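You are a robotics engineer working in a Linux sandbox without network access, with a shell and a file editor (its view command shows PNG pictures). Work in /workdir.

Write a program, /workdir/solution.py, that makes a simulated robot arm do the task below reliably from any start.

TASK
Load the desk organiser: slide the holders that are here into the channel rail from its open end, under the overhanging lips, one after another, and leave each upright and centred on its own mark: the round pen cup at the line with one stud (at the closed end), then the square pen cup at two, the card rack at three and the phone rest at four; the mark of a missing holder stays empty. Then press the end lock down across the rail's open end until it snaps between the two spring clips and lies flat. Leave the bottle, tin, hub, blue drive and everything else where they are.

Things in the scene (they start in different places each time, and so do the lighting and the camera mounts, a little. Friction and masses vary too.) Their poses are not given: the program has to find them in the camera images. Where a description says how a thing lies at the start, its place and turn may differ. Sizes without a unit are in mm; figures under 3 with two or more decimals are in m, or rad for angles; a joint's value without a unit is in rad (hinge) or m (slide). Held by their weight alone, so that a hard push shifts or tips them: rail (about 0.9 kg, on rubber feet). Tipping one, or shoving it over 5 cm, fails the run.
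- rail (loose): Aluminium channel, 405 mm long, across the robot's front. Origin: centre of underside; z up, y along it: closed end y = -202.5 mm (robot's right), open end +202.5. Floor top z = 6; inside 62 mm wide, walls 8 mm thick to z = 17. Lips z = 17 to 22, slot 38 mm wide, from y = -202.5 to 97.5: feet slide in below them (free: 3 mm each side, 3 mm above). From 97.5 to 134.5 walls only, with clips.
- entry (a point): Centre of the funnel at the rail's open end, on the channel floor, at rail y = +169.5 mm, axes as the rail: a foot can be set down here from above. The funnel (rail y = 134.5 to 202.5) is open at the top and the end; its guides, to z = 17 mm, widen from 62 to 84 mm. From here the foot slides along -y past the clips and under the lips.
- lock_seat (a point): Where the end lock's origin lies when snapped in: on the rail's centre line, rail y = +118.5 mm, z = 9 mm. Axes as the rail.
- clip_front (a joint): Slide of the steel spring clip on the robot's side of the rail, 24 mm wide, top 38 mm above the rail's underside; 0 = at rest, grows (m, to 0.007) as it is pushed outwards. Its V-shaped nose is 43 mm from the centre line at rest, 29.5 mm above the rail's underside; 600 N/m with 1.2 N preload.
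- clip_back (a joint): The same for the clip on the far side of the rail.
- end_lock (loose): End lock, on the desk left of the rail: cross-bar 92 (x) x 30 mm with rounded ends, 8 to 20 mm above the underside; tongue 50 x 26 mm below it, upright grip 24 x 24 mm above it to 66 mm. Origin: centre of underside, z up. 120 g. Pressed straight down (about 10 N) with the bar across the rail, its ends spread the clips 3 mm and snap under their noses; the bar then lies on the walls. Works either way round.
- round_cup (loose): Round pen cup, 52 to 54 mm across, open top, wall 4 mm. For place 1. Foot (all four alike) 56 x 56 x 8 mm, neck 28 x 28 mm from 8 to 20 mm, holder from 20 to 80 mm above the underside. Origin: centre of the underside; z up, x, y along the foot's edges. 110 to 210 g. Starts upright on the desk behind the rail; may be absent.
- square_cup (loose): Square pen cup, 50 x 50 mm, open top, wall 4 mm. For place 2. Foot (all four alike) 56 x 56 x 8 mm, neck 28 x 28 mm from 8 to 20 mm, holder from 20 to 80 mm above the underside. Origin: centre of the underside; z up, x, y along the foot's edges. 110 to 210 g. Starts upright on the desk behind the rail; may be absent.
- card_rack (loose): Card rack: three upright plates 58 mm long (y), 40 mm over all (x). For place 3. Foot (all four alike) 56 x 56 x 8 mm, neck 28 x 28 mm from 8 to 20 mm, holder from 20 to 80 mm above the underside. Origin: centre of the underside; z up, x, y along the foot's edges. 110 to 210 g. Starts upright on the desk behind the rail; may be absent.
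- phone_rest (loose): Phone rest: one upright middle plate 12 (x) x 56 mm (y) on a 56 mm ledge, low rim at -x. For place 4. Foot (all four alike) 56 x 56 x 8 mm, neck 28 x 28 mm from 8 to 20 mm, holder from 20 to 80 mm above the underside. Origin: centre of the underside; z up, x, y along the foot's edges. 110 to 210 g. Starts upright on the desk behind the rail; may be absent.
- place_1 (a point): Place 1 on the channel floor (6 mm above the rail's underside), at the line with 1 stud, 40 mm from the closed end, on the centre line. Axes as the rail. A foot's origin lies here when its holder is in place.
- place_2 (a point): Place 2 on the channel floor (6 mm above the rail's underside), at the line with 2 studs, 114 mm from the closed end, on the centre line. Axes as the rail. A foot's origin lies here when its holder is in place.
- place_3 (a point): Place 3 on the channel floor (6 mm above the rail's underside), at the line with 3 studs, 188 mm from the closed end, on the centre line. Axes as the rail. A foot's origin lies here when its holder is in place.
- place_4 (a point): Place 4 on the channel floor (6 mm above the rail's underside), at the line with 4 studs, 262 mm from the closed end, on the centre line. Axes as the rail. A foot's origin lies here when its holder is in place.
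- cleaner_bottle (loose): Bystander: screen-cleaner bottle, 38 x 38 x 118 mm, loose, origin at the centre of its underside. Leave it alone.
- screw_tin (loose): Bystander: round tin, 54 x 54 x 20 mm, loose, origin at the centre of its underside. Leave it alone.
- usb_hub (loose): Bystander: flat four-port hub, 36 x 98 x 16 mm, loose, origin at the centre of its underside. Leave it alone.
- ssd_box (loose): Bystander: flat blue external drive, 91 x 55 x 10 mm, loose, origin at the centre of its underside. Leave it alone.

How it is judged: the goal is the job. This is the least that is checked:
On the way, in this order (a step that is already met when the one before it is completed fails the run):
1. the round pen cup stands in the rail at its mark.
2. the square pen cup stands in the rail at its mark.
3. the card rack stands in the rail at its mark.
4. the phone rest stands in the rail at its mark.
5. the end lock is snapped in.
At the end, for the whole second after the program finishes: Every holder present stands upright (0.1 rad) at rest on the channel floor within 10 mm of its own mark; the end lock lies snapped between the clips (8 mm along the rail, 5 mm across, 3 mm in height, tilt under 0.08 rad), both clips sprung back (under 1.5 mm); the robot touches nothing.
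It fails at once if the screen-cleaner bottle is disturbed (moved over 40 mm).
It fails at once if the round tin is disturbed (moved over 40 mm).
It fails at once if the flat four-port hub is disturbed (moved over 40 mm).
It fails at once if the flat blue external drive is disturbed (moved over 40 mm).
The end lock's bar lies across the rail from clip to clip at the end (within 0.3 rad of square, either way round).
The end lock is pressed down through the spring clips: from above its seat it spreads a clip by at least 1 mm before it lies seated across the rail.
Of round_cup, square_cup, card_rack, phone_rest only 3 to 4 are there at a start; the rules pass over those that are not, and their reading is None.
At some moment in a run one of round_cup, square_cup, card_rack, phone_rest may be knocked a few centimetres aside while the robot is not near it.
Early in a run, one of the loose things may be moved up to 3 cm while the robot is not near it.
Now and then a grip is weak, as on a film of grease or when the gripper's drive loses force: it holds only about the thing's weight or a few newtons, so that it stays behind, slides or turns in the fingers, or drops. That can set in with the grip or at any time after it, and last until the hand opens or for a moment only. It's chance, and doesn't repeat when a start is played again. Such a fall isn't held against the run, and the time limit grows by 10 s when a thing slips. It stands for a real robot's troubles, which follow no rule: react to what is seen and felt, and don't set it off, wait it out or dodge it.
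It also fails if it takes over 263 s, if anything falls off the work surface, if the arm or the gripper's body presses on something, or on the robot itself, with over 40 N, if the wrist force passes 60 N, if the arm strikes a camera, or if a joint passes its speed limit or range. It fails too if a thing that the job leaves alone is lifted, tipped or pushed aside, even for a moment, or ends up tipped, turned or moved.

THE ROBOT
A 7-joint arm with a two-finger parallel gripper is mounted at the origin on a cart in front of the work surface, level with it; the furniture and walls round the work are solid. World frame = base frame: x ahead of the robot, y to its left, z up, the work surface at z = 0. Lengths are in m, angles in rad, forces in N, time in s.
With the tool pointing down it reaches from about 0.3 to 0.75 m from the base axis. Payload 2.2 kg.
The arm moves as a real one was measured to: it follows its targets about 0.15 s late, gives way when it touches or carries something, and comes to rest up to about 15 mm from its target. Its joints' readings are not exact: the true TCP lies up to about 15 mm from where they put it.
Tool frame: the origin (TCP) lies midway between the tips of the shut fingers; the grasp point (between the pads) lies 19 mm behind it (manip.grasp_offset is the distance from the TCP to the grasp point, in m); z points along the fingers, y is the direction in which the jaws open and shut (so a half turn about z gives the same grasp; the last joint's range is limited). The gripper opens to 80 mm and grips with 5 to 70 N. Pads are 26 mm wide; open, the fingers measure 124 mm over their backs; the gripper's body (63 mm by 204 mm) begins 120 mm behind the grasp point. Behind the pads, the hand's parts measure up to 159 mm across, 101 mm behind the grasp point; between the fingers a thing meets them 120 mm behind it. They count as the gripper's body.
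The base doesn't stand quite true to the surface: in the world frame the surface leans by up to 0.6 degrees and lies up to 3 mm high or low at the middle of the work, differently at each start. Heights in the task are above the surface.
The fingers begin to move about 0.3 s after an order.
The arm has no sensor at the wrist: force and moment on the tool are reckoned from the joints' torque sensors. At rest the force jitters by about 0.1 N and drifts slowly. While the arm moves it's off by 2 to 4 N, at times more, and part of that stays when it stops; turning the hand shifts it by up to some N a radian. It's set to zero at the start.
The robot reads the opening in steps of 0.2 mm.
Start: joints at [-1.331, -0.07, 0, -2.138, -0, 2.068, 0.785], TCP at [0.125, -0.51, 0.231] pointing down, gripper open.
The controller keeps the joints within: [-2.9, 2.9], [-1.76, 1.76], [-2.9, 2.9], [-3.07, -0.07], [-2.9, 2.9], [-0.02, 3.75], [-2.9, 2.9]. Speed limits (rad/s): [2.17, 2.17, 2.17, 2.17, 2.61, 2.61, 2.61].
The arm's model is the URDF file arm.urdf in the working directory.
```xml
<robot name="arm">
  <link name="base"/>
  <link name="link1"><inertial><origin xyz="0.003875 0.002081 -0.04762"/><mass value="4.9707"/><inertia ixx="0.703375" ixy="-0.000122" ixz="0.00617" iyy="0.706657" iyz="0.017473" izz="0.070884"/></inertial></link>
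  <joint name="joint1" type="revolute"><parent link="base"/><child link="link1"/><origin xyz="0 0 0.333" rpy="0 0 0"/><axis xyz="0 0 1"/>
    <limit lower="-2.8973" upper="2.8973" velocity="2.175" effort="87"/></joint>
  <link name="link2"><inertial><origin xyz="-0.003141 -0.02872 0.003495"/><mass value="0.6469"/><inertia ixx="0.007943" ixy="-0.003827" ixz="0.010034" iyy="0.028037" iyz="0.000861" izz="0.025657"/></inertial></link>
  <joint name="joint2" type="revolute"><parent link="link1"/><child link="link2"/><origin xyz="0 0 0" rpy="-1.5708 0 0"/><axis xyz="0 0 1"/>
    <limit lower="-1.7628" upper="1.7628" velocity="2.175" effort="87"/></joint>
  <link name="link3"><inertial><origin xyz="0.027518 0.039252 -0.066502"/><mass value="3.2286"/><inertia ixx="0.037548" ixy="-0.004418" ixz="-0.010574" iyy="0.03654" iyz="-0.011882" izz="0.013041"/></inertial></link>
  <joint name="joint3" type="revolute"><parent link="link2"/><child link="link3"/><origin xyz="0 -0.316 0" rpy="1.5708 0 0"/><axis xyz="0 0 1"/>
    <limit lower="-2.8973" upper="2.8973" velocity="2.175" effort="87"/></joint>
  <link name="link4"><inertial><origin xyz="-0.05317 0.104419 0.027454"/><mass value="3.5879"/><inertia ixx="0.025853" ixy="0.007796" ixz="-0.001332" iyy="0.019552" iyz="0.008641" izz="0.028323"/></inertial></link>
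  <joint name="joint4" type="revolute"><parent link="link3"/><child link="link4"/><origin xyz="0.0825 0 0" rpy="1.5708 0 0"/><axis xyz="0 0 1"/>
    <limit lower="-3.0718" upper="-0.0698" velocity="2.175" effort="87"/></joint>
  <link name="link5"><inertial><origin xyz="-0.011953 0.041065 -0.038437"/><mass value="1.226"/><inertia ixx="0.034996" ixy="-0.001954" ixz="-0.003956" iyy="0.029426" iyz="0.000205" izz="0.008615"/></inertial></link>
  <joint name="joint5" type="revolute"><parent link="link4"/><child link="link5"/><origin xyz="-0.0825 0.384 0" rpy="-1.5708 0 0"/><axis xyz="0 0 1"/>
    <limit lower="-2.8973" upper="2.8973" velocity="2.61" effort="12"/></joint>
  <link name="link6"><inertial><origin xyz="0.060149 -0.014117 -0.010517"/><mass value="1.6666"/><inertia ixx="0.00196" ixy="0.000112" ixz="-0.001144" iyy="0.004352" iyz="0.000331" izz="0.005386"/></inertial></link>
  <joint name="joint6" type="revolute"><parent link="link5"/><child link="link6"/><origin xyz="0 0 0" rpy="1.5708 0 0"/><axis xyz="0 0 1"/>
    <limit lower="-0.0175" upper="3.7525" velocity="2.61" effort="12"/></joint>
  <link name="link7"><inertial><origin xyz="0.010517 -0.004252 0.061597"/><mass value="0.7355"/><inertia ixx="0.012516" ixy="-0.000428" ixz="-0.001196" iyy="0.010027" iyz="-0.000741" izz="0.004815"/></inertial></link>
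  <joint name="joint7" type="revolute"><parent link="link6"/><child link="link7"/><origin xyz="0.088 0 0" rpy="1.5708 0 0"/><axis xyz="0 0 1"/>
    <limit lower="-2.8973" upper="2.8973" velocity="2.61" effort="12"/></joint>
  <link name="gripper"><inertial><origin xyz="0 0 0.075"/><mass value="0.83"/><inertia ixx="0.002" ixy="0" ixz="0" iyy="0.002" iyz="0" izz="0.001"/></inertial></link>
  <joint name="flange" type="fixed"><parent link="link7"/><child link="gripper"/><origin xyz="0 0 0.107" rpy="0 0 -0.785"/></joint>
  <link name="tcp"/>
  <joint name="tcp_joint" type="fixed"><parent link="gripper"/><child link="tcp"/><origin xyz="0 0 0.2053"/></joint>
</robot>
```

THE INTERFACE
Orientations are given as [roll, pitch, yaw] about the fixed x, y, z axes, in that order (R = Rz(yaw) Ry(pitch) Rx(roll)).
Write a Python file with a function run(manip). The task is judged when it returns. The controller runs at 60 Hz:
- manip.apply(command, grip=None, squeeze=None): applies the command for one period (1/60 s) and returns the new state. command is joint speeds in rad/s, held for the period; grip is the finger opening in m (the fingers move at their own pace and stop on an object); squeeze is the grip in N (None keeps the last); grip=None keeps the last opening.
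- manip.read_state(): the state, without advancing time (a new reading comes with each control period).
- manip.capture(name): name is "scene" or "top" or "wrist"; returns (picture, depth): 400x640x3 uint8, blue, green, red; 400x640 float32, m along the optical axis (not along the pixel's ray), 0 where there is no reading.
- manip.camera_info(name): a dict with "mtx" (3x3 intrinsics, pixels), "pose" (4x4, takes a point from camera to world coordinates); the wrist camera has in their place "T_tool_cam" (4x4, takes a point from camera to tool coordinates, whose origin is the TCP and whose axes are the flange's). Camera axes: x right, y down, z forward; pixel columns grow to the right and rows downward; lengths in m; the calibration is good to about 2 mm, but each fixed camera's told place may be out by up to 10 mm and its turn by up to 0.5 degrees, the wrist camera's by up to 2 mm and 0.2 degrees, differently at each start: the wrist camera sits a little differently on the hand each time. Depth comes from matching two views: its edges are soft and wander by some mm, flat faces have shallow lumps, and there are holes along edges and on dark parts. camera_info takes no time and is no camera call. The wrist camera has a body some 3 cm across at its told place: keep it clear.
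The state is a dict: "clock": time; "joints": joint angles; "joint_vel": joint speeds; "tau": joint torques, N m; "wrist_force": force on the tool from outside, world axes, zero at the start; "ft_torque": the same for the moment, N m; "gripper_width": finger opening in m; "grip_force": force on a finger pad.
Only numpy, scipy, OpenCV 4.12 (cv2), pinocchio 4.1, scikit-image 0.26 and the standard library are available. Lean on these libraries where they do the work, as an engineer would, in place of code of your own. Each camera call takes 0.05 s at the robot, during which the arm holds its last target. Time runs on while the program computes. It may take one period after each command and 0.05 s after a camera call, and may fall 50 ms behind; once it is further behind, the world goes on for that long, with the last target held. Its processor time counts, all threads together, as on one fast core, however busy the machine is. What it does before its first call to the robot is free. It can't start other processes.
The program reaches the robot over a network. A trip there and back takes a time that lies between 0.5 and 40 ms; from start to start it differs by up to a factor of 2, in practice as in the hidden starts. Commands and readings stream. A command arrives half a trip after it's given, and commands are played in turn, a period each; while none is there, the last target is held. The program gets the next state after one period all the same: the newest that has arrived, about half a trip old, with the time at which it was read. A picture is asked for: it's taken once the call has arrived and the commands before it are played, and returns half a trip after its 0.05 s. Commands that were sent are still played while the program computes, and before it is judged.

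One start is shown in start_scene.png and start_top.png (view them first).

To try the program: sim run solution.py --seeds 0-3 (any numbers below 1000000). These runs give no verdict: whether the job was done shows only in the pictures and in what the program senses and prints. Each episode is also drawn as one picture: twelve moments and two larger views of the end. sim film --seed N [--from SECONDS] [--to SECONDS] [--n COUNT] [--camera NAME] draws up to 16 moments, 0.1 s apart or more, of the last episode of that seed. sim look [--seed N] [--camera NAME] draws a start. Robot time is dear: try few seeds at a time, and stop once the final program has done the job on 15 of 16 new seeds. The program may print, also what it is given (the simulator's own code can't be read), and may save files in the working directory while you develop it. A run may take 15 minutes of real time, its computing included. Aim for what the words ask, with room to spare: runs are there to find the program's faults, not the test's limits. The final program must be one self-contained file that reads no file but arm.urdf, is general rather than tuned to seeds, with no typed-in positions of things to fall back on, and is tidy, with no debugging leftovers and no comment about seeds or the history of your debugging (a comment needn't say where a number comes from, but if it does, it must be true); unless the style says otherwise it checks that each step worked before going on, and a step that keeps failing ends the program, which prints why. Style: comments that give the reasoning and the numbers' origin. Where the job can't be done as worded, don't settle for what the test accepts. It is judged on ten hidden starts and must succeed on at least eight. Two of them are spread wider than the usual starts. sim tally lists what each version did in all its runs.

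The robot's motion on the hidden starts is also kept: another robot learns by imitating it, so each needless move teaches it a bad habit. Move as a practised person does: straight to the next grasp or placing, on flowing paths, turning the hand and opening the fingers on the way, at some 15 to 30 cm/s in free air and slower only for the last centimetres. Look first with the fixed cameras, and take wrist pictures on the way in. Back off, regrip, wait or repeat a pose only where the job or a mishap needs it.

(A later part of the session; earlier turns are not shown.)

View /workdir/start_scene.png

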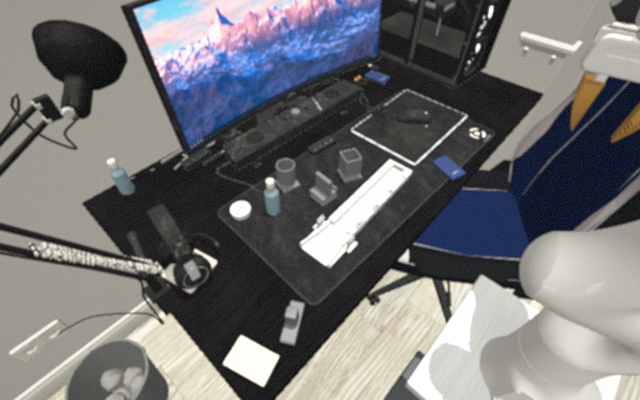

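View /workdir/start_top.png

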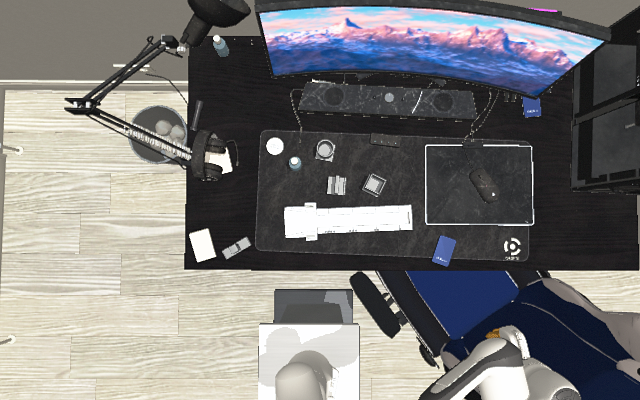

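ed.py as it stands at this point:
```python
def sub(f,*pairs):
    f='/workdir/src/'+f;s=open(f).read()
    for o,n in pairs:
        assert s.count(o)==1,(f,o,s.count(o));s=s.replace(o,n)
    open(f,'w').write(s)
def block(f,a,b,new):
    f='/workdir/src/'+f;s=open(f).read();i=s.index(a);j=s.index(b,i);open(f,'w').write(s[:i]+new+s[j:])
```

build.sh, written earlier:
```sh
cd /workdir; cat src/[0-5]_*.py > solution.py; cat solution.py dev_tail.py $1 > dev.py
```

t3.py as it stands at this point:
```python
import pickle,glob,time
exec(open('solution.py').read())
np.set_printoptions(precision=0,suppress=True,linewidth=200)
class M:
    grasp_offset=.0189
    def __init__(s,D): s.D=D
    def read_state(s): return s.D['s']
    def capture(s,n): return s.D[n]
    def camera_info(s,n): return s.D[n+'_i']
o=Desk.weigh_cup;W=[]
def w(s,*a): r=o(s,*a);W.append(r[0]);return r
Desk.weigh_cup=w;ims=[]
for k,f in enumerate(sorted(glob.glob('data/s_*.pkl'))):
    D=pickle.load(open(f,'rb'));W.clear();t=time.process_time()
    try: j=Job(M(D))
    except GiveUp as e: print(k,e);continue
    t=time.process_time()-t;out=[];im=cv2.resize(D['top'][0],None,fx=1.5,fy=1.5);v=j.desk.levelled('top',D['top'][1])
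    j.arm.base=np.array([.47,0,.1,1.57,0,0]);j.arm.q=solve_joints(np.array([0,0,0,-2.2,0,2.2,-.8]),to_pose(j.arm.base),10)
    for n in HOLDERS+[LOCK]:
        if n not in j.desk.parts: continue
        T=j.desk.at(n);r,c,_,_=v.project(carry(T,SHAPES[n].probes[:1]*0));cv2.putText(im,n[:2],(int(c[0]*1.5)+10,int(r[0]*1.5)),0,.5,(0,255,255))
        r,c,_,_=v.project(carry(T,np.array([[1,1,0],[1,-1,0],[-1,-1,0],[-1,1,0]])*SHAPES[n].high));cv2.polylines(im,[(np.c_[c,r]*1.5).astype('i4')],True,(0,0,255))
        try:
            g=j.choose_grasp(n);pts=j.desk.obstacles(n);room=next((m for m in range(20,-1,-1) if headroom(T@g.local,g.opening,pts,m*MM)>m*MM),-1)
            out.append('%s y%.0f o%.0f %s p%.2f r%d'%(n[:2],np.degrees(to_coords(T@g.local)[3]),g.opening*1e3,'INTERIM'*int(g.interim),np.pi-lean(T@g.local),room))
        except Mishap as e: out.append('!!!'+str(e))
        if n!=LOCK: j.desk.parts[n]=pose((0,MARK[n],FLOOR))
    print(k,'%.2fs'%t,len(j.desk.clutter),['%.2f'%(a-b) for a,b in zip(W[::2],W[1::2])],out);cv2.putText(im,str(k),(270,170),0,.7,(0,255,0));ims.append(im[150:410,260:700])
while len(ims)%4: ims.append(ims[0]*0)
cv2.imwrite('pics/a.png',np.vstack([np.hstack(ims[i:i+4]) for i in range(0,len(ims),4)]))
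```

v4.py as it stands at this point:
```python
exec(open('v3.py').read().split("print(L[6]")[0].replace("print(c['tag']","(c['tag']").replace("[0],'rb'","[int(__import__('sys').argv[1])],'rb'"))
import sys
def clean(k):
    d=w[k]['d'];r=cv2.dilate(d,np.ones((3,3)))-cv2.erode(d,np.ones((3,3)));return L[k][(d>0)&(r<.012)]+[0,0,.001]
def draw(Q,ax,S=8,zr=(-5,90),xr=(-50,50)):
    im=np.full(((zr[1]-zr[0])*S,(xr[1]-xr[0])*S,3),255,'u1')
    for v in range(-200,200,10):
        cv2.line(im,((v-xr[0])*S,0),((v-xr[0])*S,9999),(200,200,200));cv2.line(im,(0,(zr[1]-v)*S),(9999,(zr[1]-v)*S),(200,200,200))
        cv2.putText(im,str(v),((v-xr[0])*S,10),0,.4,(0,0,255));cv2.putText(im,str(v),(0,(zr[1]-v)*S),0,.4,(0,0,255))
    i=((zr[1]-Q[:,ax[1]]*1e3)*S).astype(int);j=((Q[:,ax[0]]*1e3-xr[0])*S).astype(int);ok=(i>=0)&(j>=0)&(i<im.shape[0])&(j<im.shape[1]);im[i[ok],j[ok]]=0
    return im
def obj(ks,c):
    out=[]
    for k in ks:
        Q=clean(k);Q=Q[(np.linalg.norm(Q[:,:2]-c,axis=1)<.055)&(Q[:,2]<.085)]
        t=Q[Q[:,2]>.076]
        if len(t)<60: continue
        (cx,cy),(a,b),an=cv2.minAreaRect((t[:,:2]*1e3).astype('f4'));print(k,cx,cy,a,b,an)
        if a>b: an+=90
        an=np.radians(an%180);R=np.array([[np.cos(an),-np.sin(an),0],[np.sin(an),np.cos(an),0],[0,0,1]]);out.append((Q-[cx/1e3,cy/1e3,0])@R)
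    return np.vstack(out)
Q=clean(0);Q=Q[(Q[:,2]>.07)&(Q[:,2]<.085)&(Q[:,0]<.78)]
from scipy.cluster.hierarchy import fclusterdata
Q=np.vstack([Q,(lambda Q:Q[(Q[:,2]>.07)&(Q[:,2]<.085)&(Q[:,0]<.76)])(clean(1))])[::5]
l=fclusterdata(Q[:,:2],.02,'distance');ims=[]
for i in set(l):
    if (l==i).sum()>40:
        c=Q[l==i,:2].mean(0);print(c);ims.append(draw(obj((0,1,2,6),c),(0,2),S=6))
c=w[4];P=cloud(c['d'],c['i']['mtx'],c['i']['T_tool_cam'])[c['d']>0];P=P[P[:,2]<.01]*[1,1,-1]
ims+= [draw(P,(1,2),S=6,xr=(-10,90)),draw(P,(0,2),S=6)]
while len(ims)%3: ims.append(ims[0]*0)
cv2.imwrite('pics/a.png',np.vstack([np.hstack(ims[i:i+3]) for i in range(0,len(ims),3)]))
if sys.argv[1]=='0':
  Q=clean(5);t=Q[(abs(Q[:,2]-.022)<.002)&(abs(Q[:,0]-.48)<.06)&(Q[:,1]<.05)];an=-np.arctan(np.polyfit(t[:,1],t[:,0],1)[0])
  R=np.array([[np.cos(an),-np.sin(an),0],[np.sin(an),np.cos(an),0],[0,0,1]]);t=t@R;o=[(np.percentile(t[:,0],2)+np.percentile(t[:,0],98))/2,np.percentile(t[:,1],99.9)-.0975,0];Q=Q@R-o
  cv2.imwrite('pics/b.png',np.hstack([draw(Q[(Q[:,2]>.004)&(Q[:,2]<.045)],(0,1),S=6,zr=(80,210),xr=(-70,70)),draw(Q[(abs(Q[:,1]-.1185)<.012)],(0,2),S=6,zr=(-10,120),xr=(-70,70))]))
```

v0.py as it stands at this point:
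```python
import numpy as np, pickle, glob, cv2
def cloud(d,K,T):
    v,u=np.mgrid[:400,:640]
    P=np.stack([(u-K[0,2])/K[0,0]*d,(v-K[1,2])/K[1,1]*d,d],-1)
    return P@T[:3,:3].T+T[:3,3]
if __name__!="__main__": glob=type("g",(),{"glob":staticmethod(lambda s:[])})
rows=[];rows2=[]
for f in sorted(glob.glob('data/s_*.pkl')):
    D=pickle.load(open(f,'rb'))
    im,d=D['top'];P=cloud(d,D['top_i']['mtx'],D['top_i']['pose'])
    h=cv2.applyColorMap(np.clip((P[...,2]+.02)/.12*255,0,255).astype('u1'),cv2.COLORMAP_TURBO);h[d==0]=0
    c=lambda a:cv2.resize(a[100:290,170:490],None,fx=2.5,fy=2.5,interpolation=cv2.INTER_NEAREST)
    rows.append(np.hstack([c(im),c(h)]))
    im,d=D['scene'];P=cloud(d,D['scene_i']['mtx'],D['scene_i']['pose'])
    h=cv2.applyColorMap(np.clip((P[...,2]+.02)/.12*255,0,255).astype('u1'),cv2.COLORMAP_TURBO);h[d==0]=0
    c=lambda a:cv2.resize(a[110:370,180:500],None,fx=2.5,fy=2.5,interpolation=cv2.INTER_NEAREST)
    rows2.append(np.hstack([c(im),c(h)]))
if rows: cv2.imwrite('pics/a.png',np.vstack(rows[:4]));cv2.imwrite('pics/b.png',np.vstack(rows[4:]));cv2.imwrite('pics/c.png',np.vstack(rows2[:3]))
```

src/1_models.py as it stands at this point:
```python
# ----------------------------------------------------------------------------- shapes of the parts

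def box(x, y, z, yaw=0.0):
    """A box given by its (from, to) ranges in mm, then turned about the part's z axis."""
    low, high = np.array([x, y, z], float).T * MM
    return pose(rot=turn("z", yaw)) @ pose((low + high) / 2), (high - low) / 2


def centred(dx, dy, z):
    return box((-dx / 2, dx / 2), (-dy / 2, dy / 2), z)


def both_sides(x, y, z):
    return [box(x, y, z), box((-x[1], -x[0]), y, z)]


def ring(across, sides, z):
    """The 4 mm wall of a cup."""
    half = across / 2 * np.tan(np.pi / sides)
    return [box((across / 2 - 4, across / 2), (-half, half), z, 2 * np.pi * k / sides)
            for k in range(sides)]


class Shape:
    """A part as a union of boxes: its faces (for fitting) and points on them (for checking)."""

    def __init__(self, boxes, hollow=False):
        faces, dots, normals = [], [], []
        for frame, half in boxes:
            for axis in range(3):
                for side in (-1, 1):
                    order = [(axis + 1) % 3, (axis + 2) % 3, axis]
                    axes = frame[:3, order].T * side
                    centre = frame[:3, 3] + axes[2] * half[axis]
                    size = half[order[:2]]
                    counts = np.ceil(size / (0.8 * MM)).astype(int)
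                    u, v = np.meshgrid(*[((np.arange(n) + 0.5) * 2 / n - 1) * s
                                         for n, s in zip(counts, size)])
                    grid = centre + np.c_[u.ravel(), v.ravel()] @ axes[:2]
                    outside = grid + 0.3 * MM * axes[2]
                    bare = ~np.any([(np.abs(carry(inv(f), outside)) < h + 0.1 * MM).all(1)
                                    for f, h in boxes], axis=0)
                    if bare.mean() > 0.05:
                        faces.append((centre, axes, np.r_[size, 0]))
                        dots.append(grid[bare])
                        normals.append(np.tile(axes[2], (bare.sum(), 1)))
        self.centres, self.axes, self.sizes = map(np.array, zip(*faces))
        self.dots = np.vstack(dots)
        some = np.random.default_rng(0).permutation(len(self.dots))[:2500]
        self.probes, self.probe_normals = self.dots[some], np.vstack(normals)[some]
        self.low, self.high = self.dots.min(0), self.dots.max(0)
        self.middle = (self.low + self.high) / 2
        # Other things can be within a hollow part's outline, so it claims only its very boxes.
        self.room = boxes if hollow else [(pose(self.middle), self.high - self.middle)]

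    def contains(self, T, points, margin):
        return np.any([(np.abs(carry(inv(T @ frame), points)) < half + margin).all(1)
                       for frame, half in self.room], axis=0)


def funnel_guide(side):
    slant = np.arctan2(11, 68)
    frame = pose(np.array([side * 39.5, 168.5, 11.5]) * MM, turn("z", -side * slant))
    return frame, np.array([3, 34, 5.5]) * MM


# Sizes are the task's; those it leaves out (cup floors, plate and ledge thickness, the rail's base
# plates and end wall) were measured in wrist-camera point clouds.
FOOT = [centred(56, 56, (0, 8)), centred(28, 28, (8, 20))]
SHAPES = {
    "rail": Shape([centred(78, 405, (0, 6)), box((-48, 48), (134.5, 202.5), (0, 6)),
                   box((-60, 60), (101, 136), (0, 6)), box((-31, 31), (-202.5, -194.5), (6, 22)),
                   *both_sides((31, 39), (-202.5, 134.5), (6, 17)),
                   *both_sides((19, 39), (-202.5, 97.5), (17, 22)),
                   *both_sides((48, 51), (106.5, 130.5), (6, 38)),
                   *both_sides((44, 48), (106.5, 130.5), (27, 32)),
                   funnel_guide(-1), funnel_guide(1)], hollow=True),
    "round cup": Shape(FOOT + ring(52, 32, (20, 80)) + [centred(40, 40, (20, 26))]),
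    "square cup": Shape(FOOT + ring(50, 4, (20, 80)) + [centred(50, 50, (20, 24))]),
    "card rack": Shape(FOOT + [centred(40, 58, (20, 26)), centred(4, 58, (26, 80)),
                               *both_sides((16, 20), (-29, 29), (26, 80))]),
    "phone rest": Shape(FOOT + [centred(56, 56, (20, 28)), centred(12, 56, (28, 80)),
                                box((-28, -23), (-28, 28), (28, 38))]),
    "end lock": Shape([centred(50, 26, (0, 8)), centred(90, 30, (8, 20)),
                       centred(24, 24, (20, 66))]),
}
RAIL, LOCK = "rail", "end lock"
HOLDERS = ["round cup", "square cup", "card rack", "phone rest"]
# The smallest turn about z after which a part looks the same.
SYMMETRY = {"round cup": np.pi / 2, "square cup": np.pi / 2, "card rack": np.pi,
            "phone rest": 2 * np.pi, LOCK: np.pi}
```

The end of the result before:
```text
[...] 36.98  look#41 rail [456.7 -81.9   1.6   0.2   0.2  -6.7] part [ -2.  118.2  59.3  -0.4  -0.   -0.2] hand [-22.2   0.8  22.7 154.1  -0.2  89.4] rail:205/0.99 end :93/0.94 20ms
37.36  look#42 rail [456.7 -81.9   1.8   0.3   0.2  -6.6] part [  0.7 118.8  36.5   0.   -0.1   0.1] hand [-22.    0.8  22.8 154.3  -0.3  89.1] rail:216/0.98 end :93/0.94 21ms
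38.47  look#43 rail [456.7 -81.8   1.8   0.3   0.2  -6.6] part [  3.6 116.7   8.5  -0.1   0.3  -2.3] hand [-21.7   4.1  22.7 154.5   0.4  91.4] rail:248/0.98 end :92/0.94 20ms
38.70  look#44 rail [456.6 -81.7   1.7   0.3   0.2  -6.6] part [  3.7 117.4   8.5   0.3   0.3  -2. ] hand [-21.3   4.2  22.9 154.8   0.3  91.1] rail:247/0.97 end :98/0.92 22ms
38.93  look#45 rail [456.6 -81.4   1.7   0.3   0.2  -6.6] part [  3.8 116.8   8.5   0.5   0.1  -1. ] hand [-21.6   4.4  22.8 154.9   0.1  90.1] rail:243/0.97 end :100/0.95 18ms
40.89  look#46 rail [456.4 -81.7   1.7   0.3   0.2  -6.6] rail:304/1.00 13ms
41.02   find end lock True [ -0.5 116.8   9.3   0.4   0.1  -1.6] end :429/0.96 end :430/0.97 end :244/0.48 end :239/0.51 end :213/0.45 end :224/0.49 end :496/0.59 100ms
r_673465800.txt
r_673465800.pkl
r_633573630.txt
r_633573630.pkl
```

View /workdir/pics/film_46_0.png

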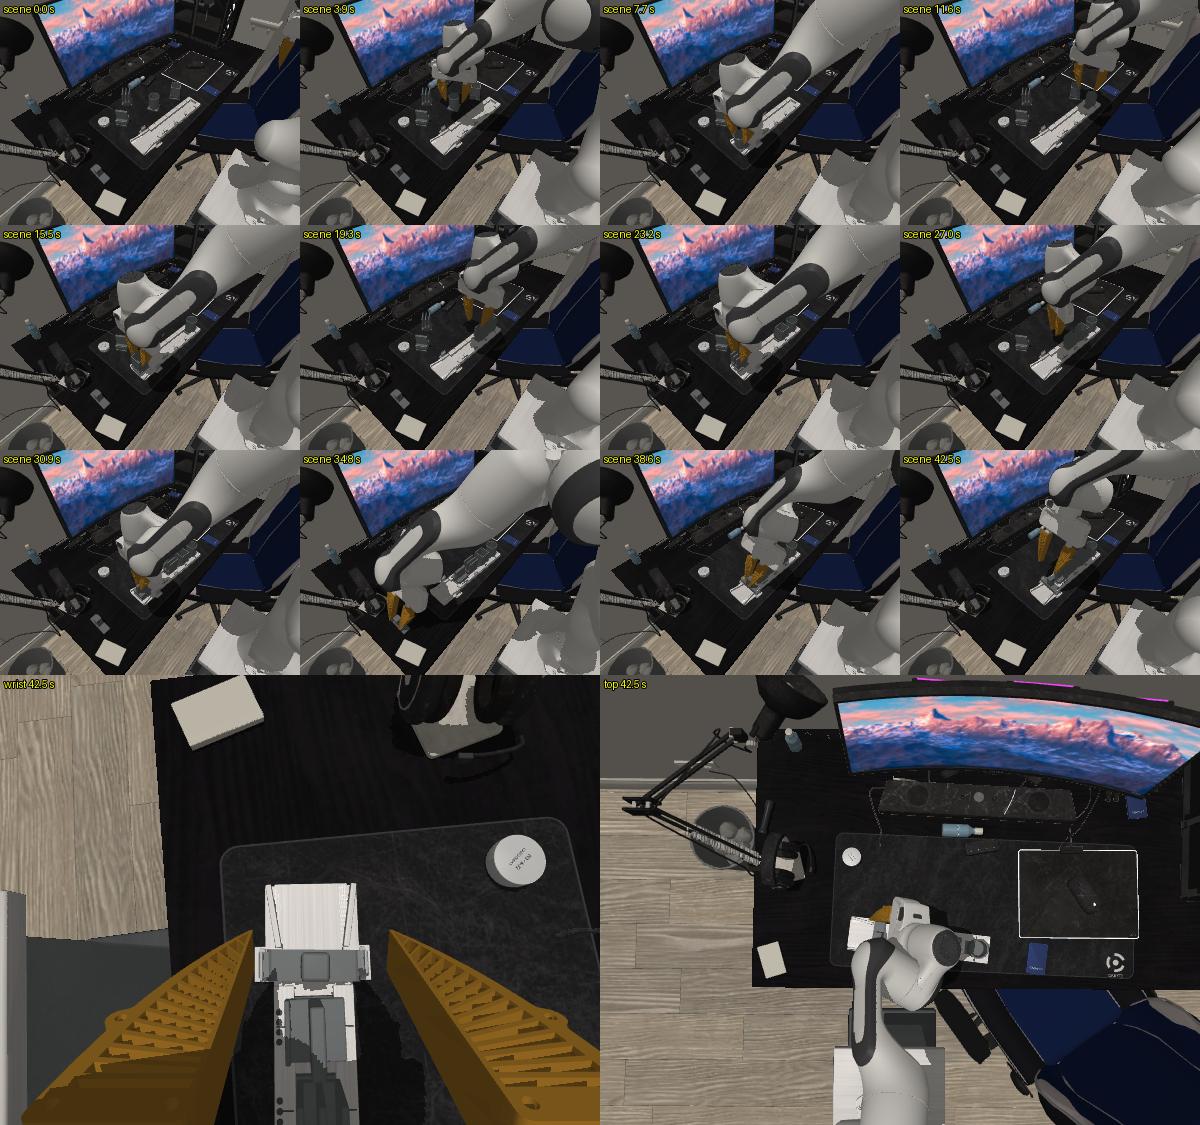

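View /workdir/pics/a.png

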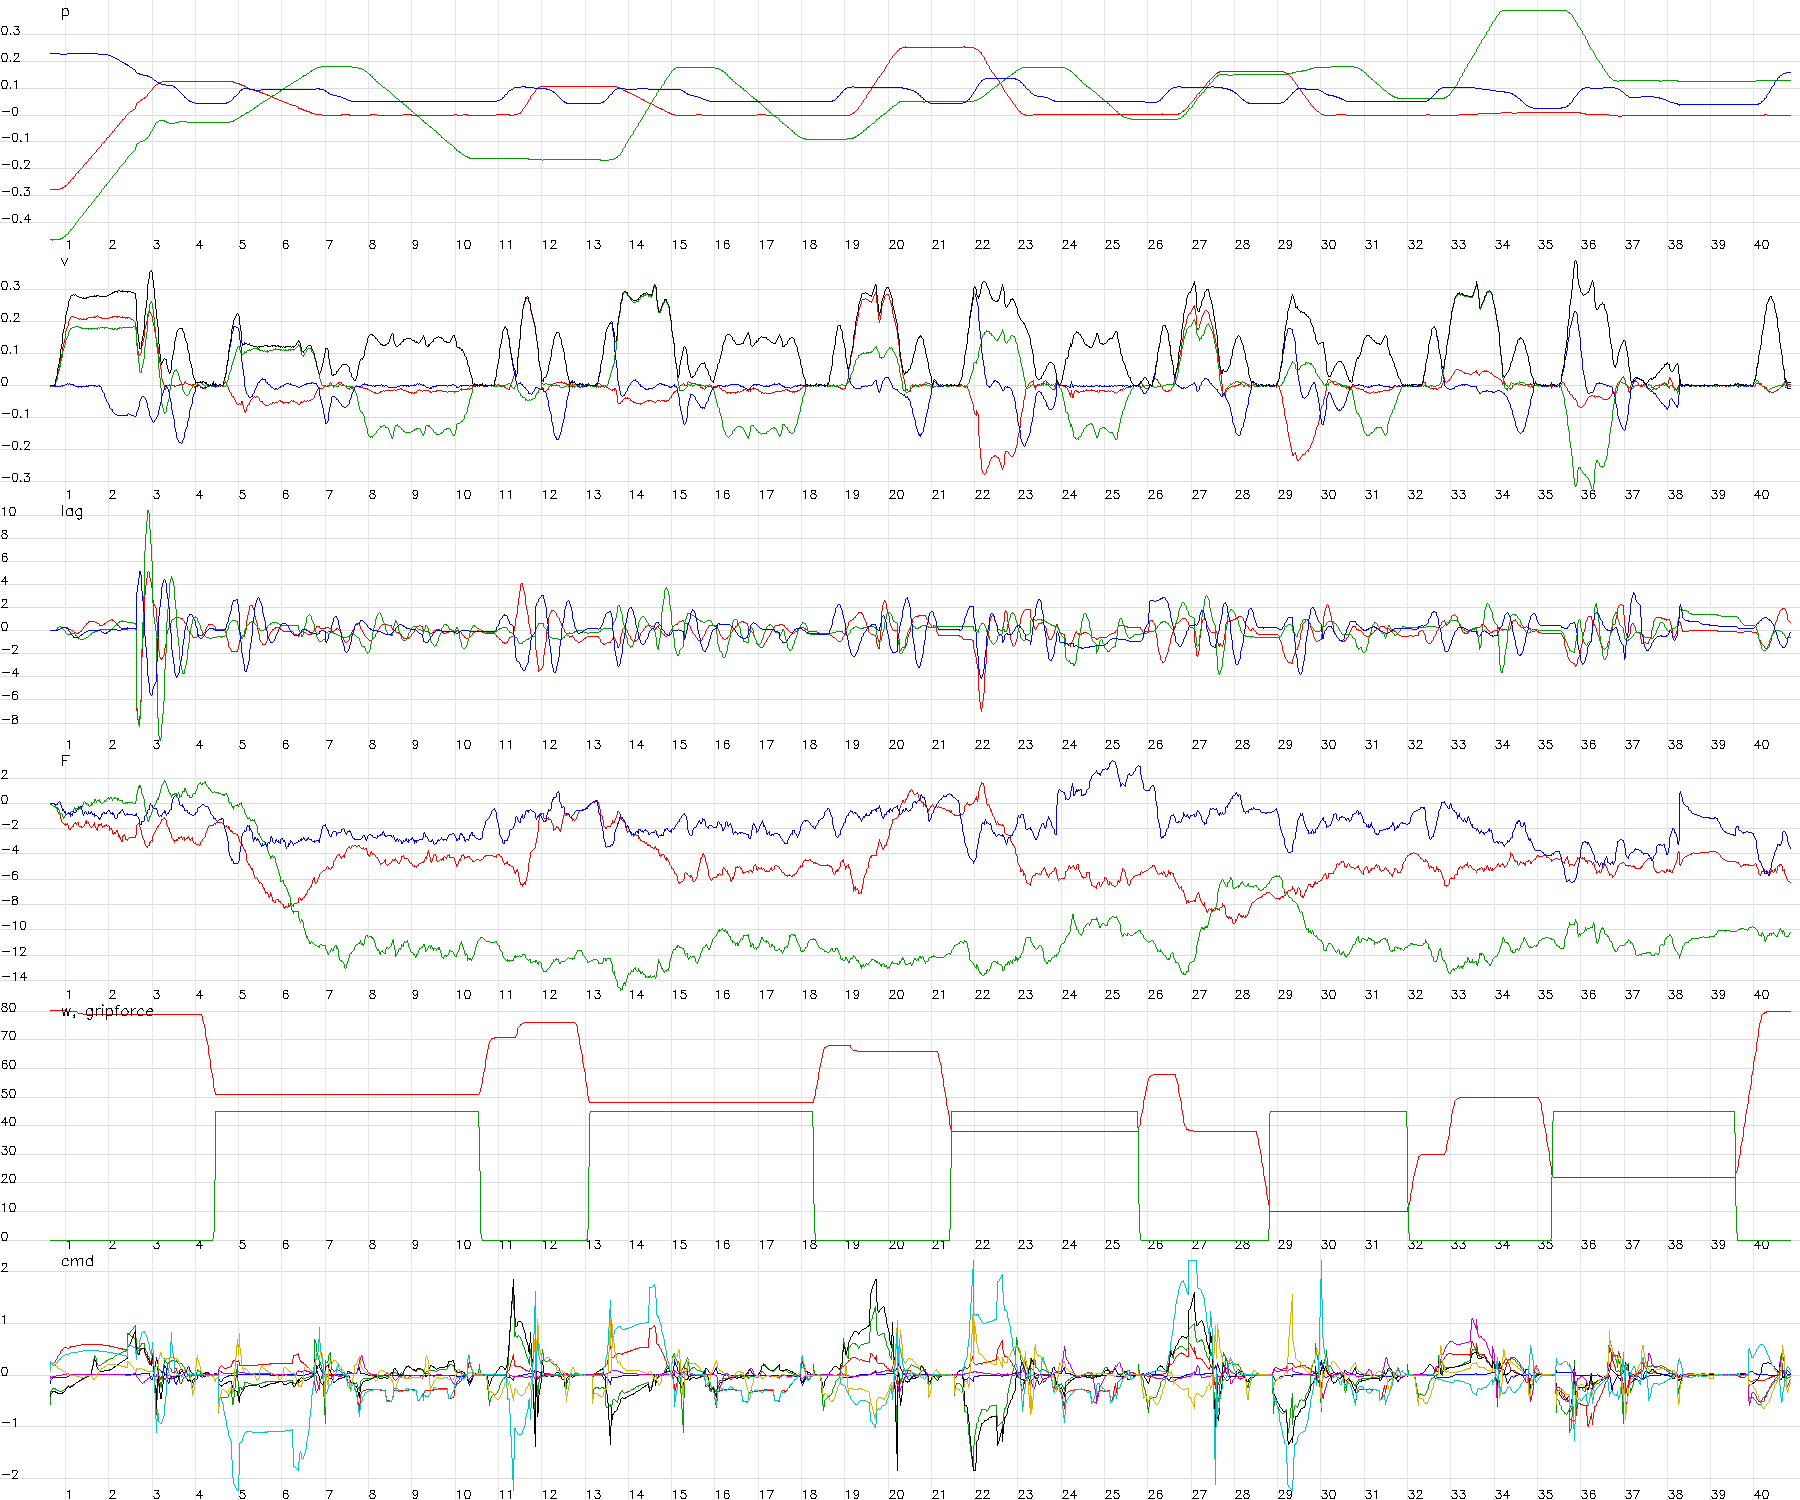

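```bash
cd /workdir; cat > t4.py <<'E'
import pickle,glob,time
exec(open('solution.py').read())
np.set_printoptions(precision=1,suppress=True,linewidth=200)
exec("def draw"+open('v4.py').read().split("def draw")[1].split("def obj")[0])
R=pickle.load(open('data/r_673465800.pkl','rb'));ims=[]
def V(k): p=R['pics'][k];v=View(p['d'],p['i']['mtx'],p['cam'],.0006);v.hide_fingers(p['tool'],p['s']['gripper_width']);return v,p
for name,ks in(('card rack',(21,22,29,30)),('round cup',(3,4,11)),('end lock',(37,38,46))):
    Q=[]
    for k in ks:
        v,p=V(k);T=p['rail']@R['pics'][k+1 if k in(21,22,3,37,38) and 0 else k]['parts'][name];T,_=fit(SHAPES[name],v,T,.01,floor=p['rail'],tilt_weight=10*(k!=4));q,e=v.around(SHAPES[name],T,.008);Q.append(carry(inv(T),q[~e]))
    Q=np.vstack(Q)
    if name=='round cup': Q=np.c_[np.hypot(Q[:,0],Q[:,1]),Q[:,1:]]
    ims.append(np.vstack([draw(Q,(0,2),S=6),draw(Q,(1,2),S=6)]))
cv2.imwrite('pics/a.png',np.hstack(ims))
cv2.imwrite('pics/b.png',np.vstack([np.hstack([cv2.imdecode(R['pics'][k]['im'],1) for k in ks]) for ks in((7,26),(34,43))]))
R=pickle.load(open('data/r_633573630.pkl','rb'));D={p['n']:(None,p['d']) for p in R['pics']};D.update({p['n']+'_i':p['i'] for p in R['pics']});D['s']=R['pics'][0]['s'];D['wrist_i']=dict(T_tool_cam=np.eye(4))
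exec("class M"+open('t3.py').read().split("class M")[1].split("o=Desk")[0])
o=HeightMap.search
def s(h,*a,**k): r=o(h,*a,**k);print(len(a[0]),r[0],r[1][:3,3]*1e3);cv2.imwrite('pics/c.png',cv2.resize(np.clip(h.heights[::-1,::-1]*3000,0,255).astype('u1'),None,fx=3,fy=3));return r
HeightMap.search=s
try: Job(M(D))
except GiveUp as e: print(e)
E
python3 t4.py
```

View /workdir/pics/a.png

View /workdir/pics/b.png

```text
33 0.07928823 [478.  35.   0.]
33 0.07565975 [490.  17.   0.]
9 0.12000324 [605.9  63.6   1.6]
9 0.23961481 [605.9  63.6   1.6]
18 0.16225205 [ 646.6 -137.4    1.6]
36 0.037652627 [ 570.2 -280.5    1.5]
18 0.057704188 [499.  324.4   1.6]
9 0.12000312 [605.9  63.6   1.6]
9 0.23961489 [605.9  63.6   1.6]
9 0.43911132 [ 640.6 -138.     1.6]
9 0.5704627 [ 492.9 -137.4    1.5]
expected the lock and three or four holders, found ['phone rest', 'end lock', 'round cup']
```

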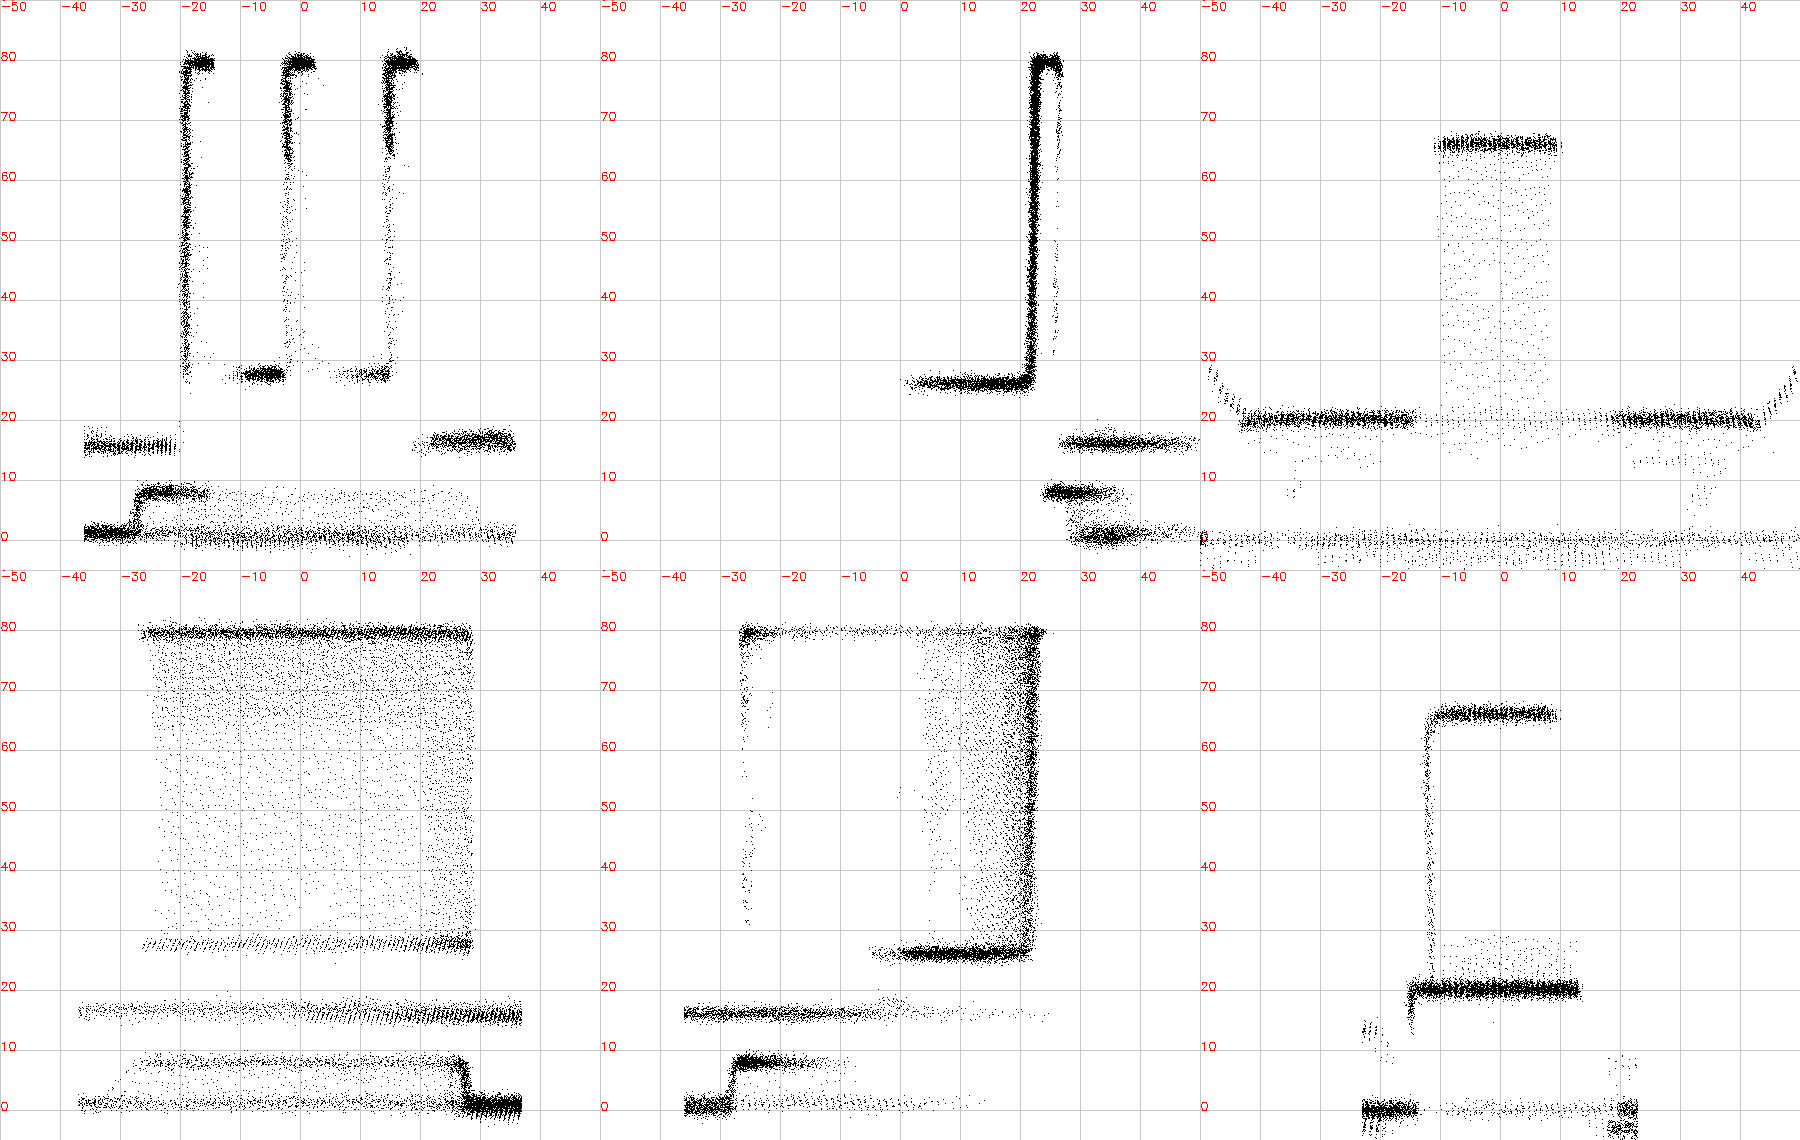

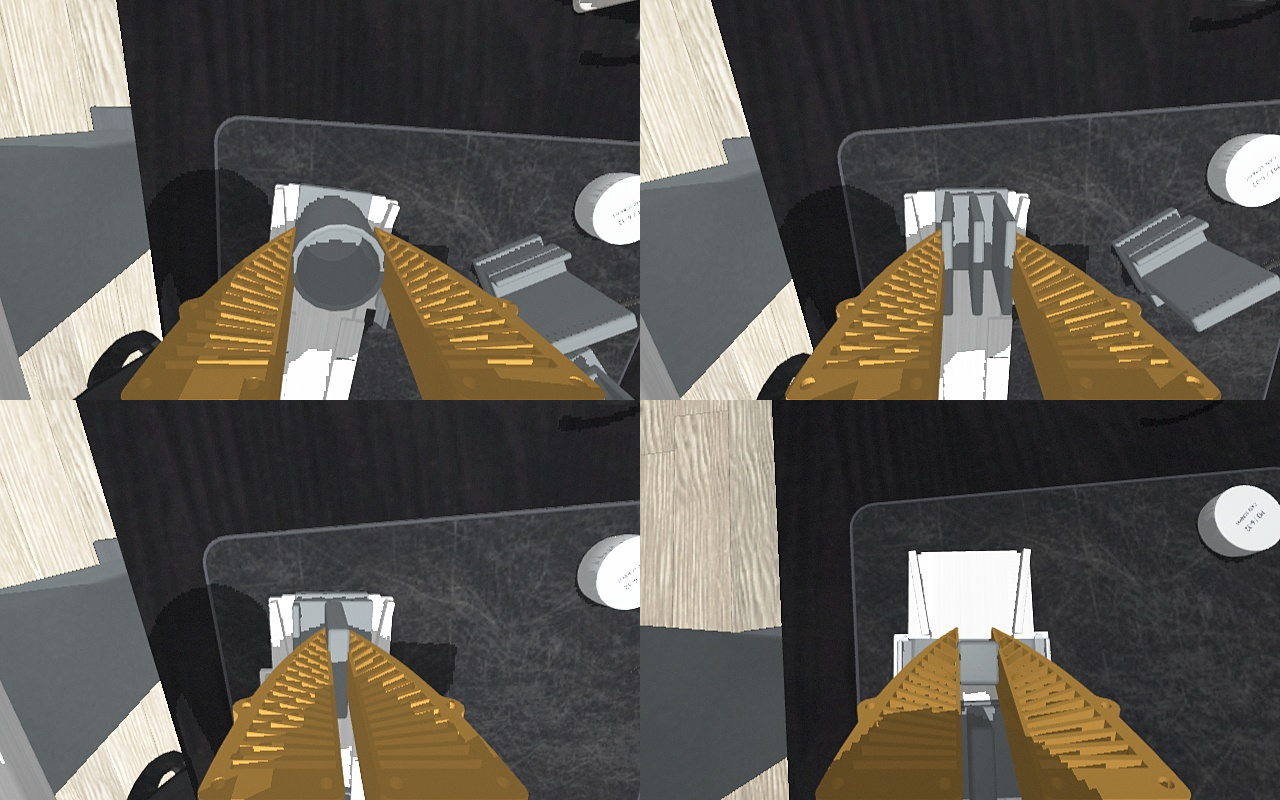

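```bash
cd /workdir; python3 - <<'E'
from ed import *
sub('1_models.py',("centred(40, 58, (20, 26)), centred(4, 58, (26, 80))","centred(40, 58, (20, 28)), centred(6, 58, (28, 80))"),("(16, 20), (-29, 29), (26, 80)","(14, 20), (-29, 29), (28, 80)"))
E
sh build.sh; cat > t5.py <<'E'
exec(open('t3.py').read().split("o=Desk")[0])
o=HeightMap.search;L=[]
def s(h,*a,**k): r=o(h,*a,**k);L.append((a[0],r));return r
HeightMap.search=s
os_=Desk.settle;out={}
def st(d,name,view,T,reach):
    os_(d,name,view,T,reach);m=[r[0] for c,r in L if r[1] is T][0];out.setdefault(name,[]).append((round(float(m),2),round(float(view.support(SHAPES[name],d.at(name))[1]),2)))
Desk.settle=st;rest=[]
for f in sorted(glob.glob('data/s_*.pkl')):
    L.clear();j=Job(M(pickle.load(open(f,'rb'))))
    for n in HOLDERS:
        if n not in j.desk.parts: rest.append((n[:2],round(float([r[0] for c,r in L if c is UPRIGHT[n]][-1]),2)))
for k in out: print(k,sorted(out[k])[-8:],sorted(out[k],key=lambda x:x[1])[:5])
print(rest)
E
python3 t5.py
```

```text
end lock [(0.08, 0.93), (0.08, 0.97), (0.09, 0.92), (0.09, 0.97), (0.1, 0.87), (0.1, 0.9), (0.1, 0.95), (0.1, 0.96)] [(0.06, 0.84), (0.07, 0.85), (0.05, 0.86), (0.05, 0.86), (0.1, 0.87)]
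phone rest [(0.06, 0.91), (0.06, 0.91), (0.06, 0.95), (0.06, 0.96), (0.07, 0.86), (0.07, 0.88), (0.07, 0.91), (0.08, 0.91)] [(0.03, 0.74), (0.06, 0.83), (0.05, 0.85), (0.05, 0.86), (0.05, 0.86)]
card rack [(0.11, 0.89), (0.11, 0.93), (0.13, 0.72), (0.13, 0.74), (0.13, 0.81), (0.13, 0.91), (0.13, 0.92), (0.14, 0.83)] [(0.11, 0.63), (0.13, 0.72), (0.11, 0.72), (0.13, 0.74), (0.06, 0.76)]
[('sq', 0.59), ('sq', 0.61), ('ca', 0.57), ('ro', 0.56), ('ph', 0.49), ('ca', 0.54), ('sq', 0.63), ('sq', 0.6), ('ph', 0.5), ('ro', 0.54), ('ro', 0.61), ('ph', 0.39), ('sq', 0.6), ('ph', 0.39), ('ca', 0.5), ('ro', 0.51), ('sq', 0.62), ('ca', 0.51), ('ro', 0.53), ('ph', 0.54)]
```

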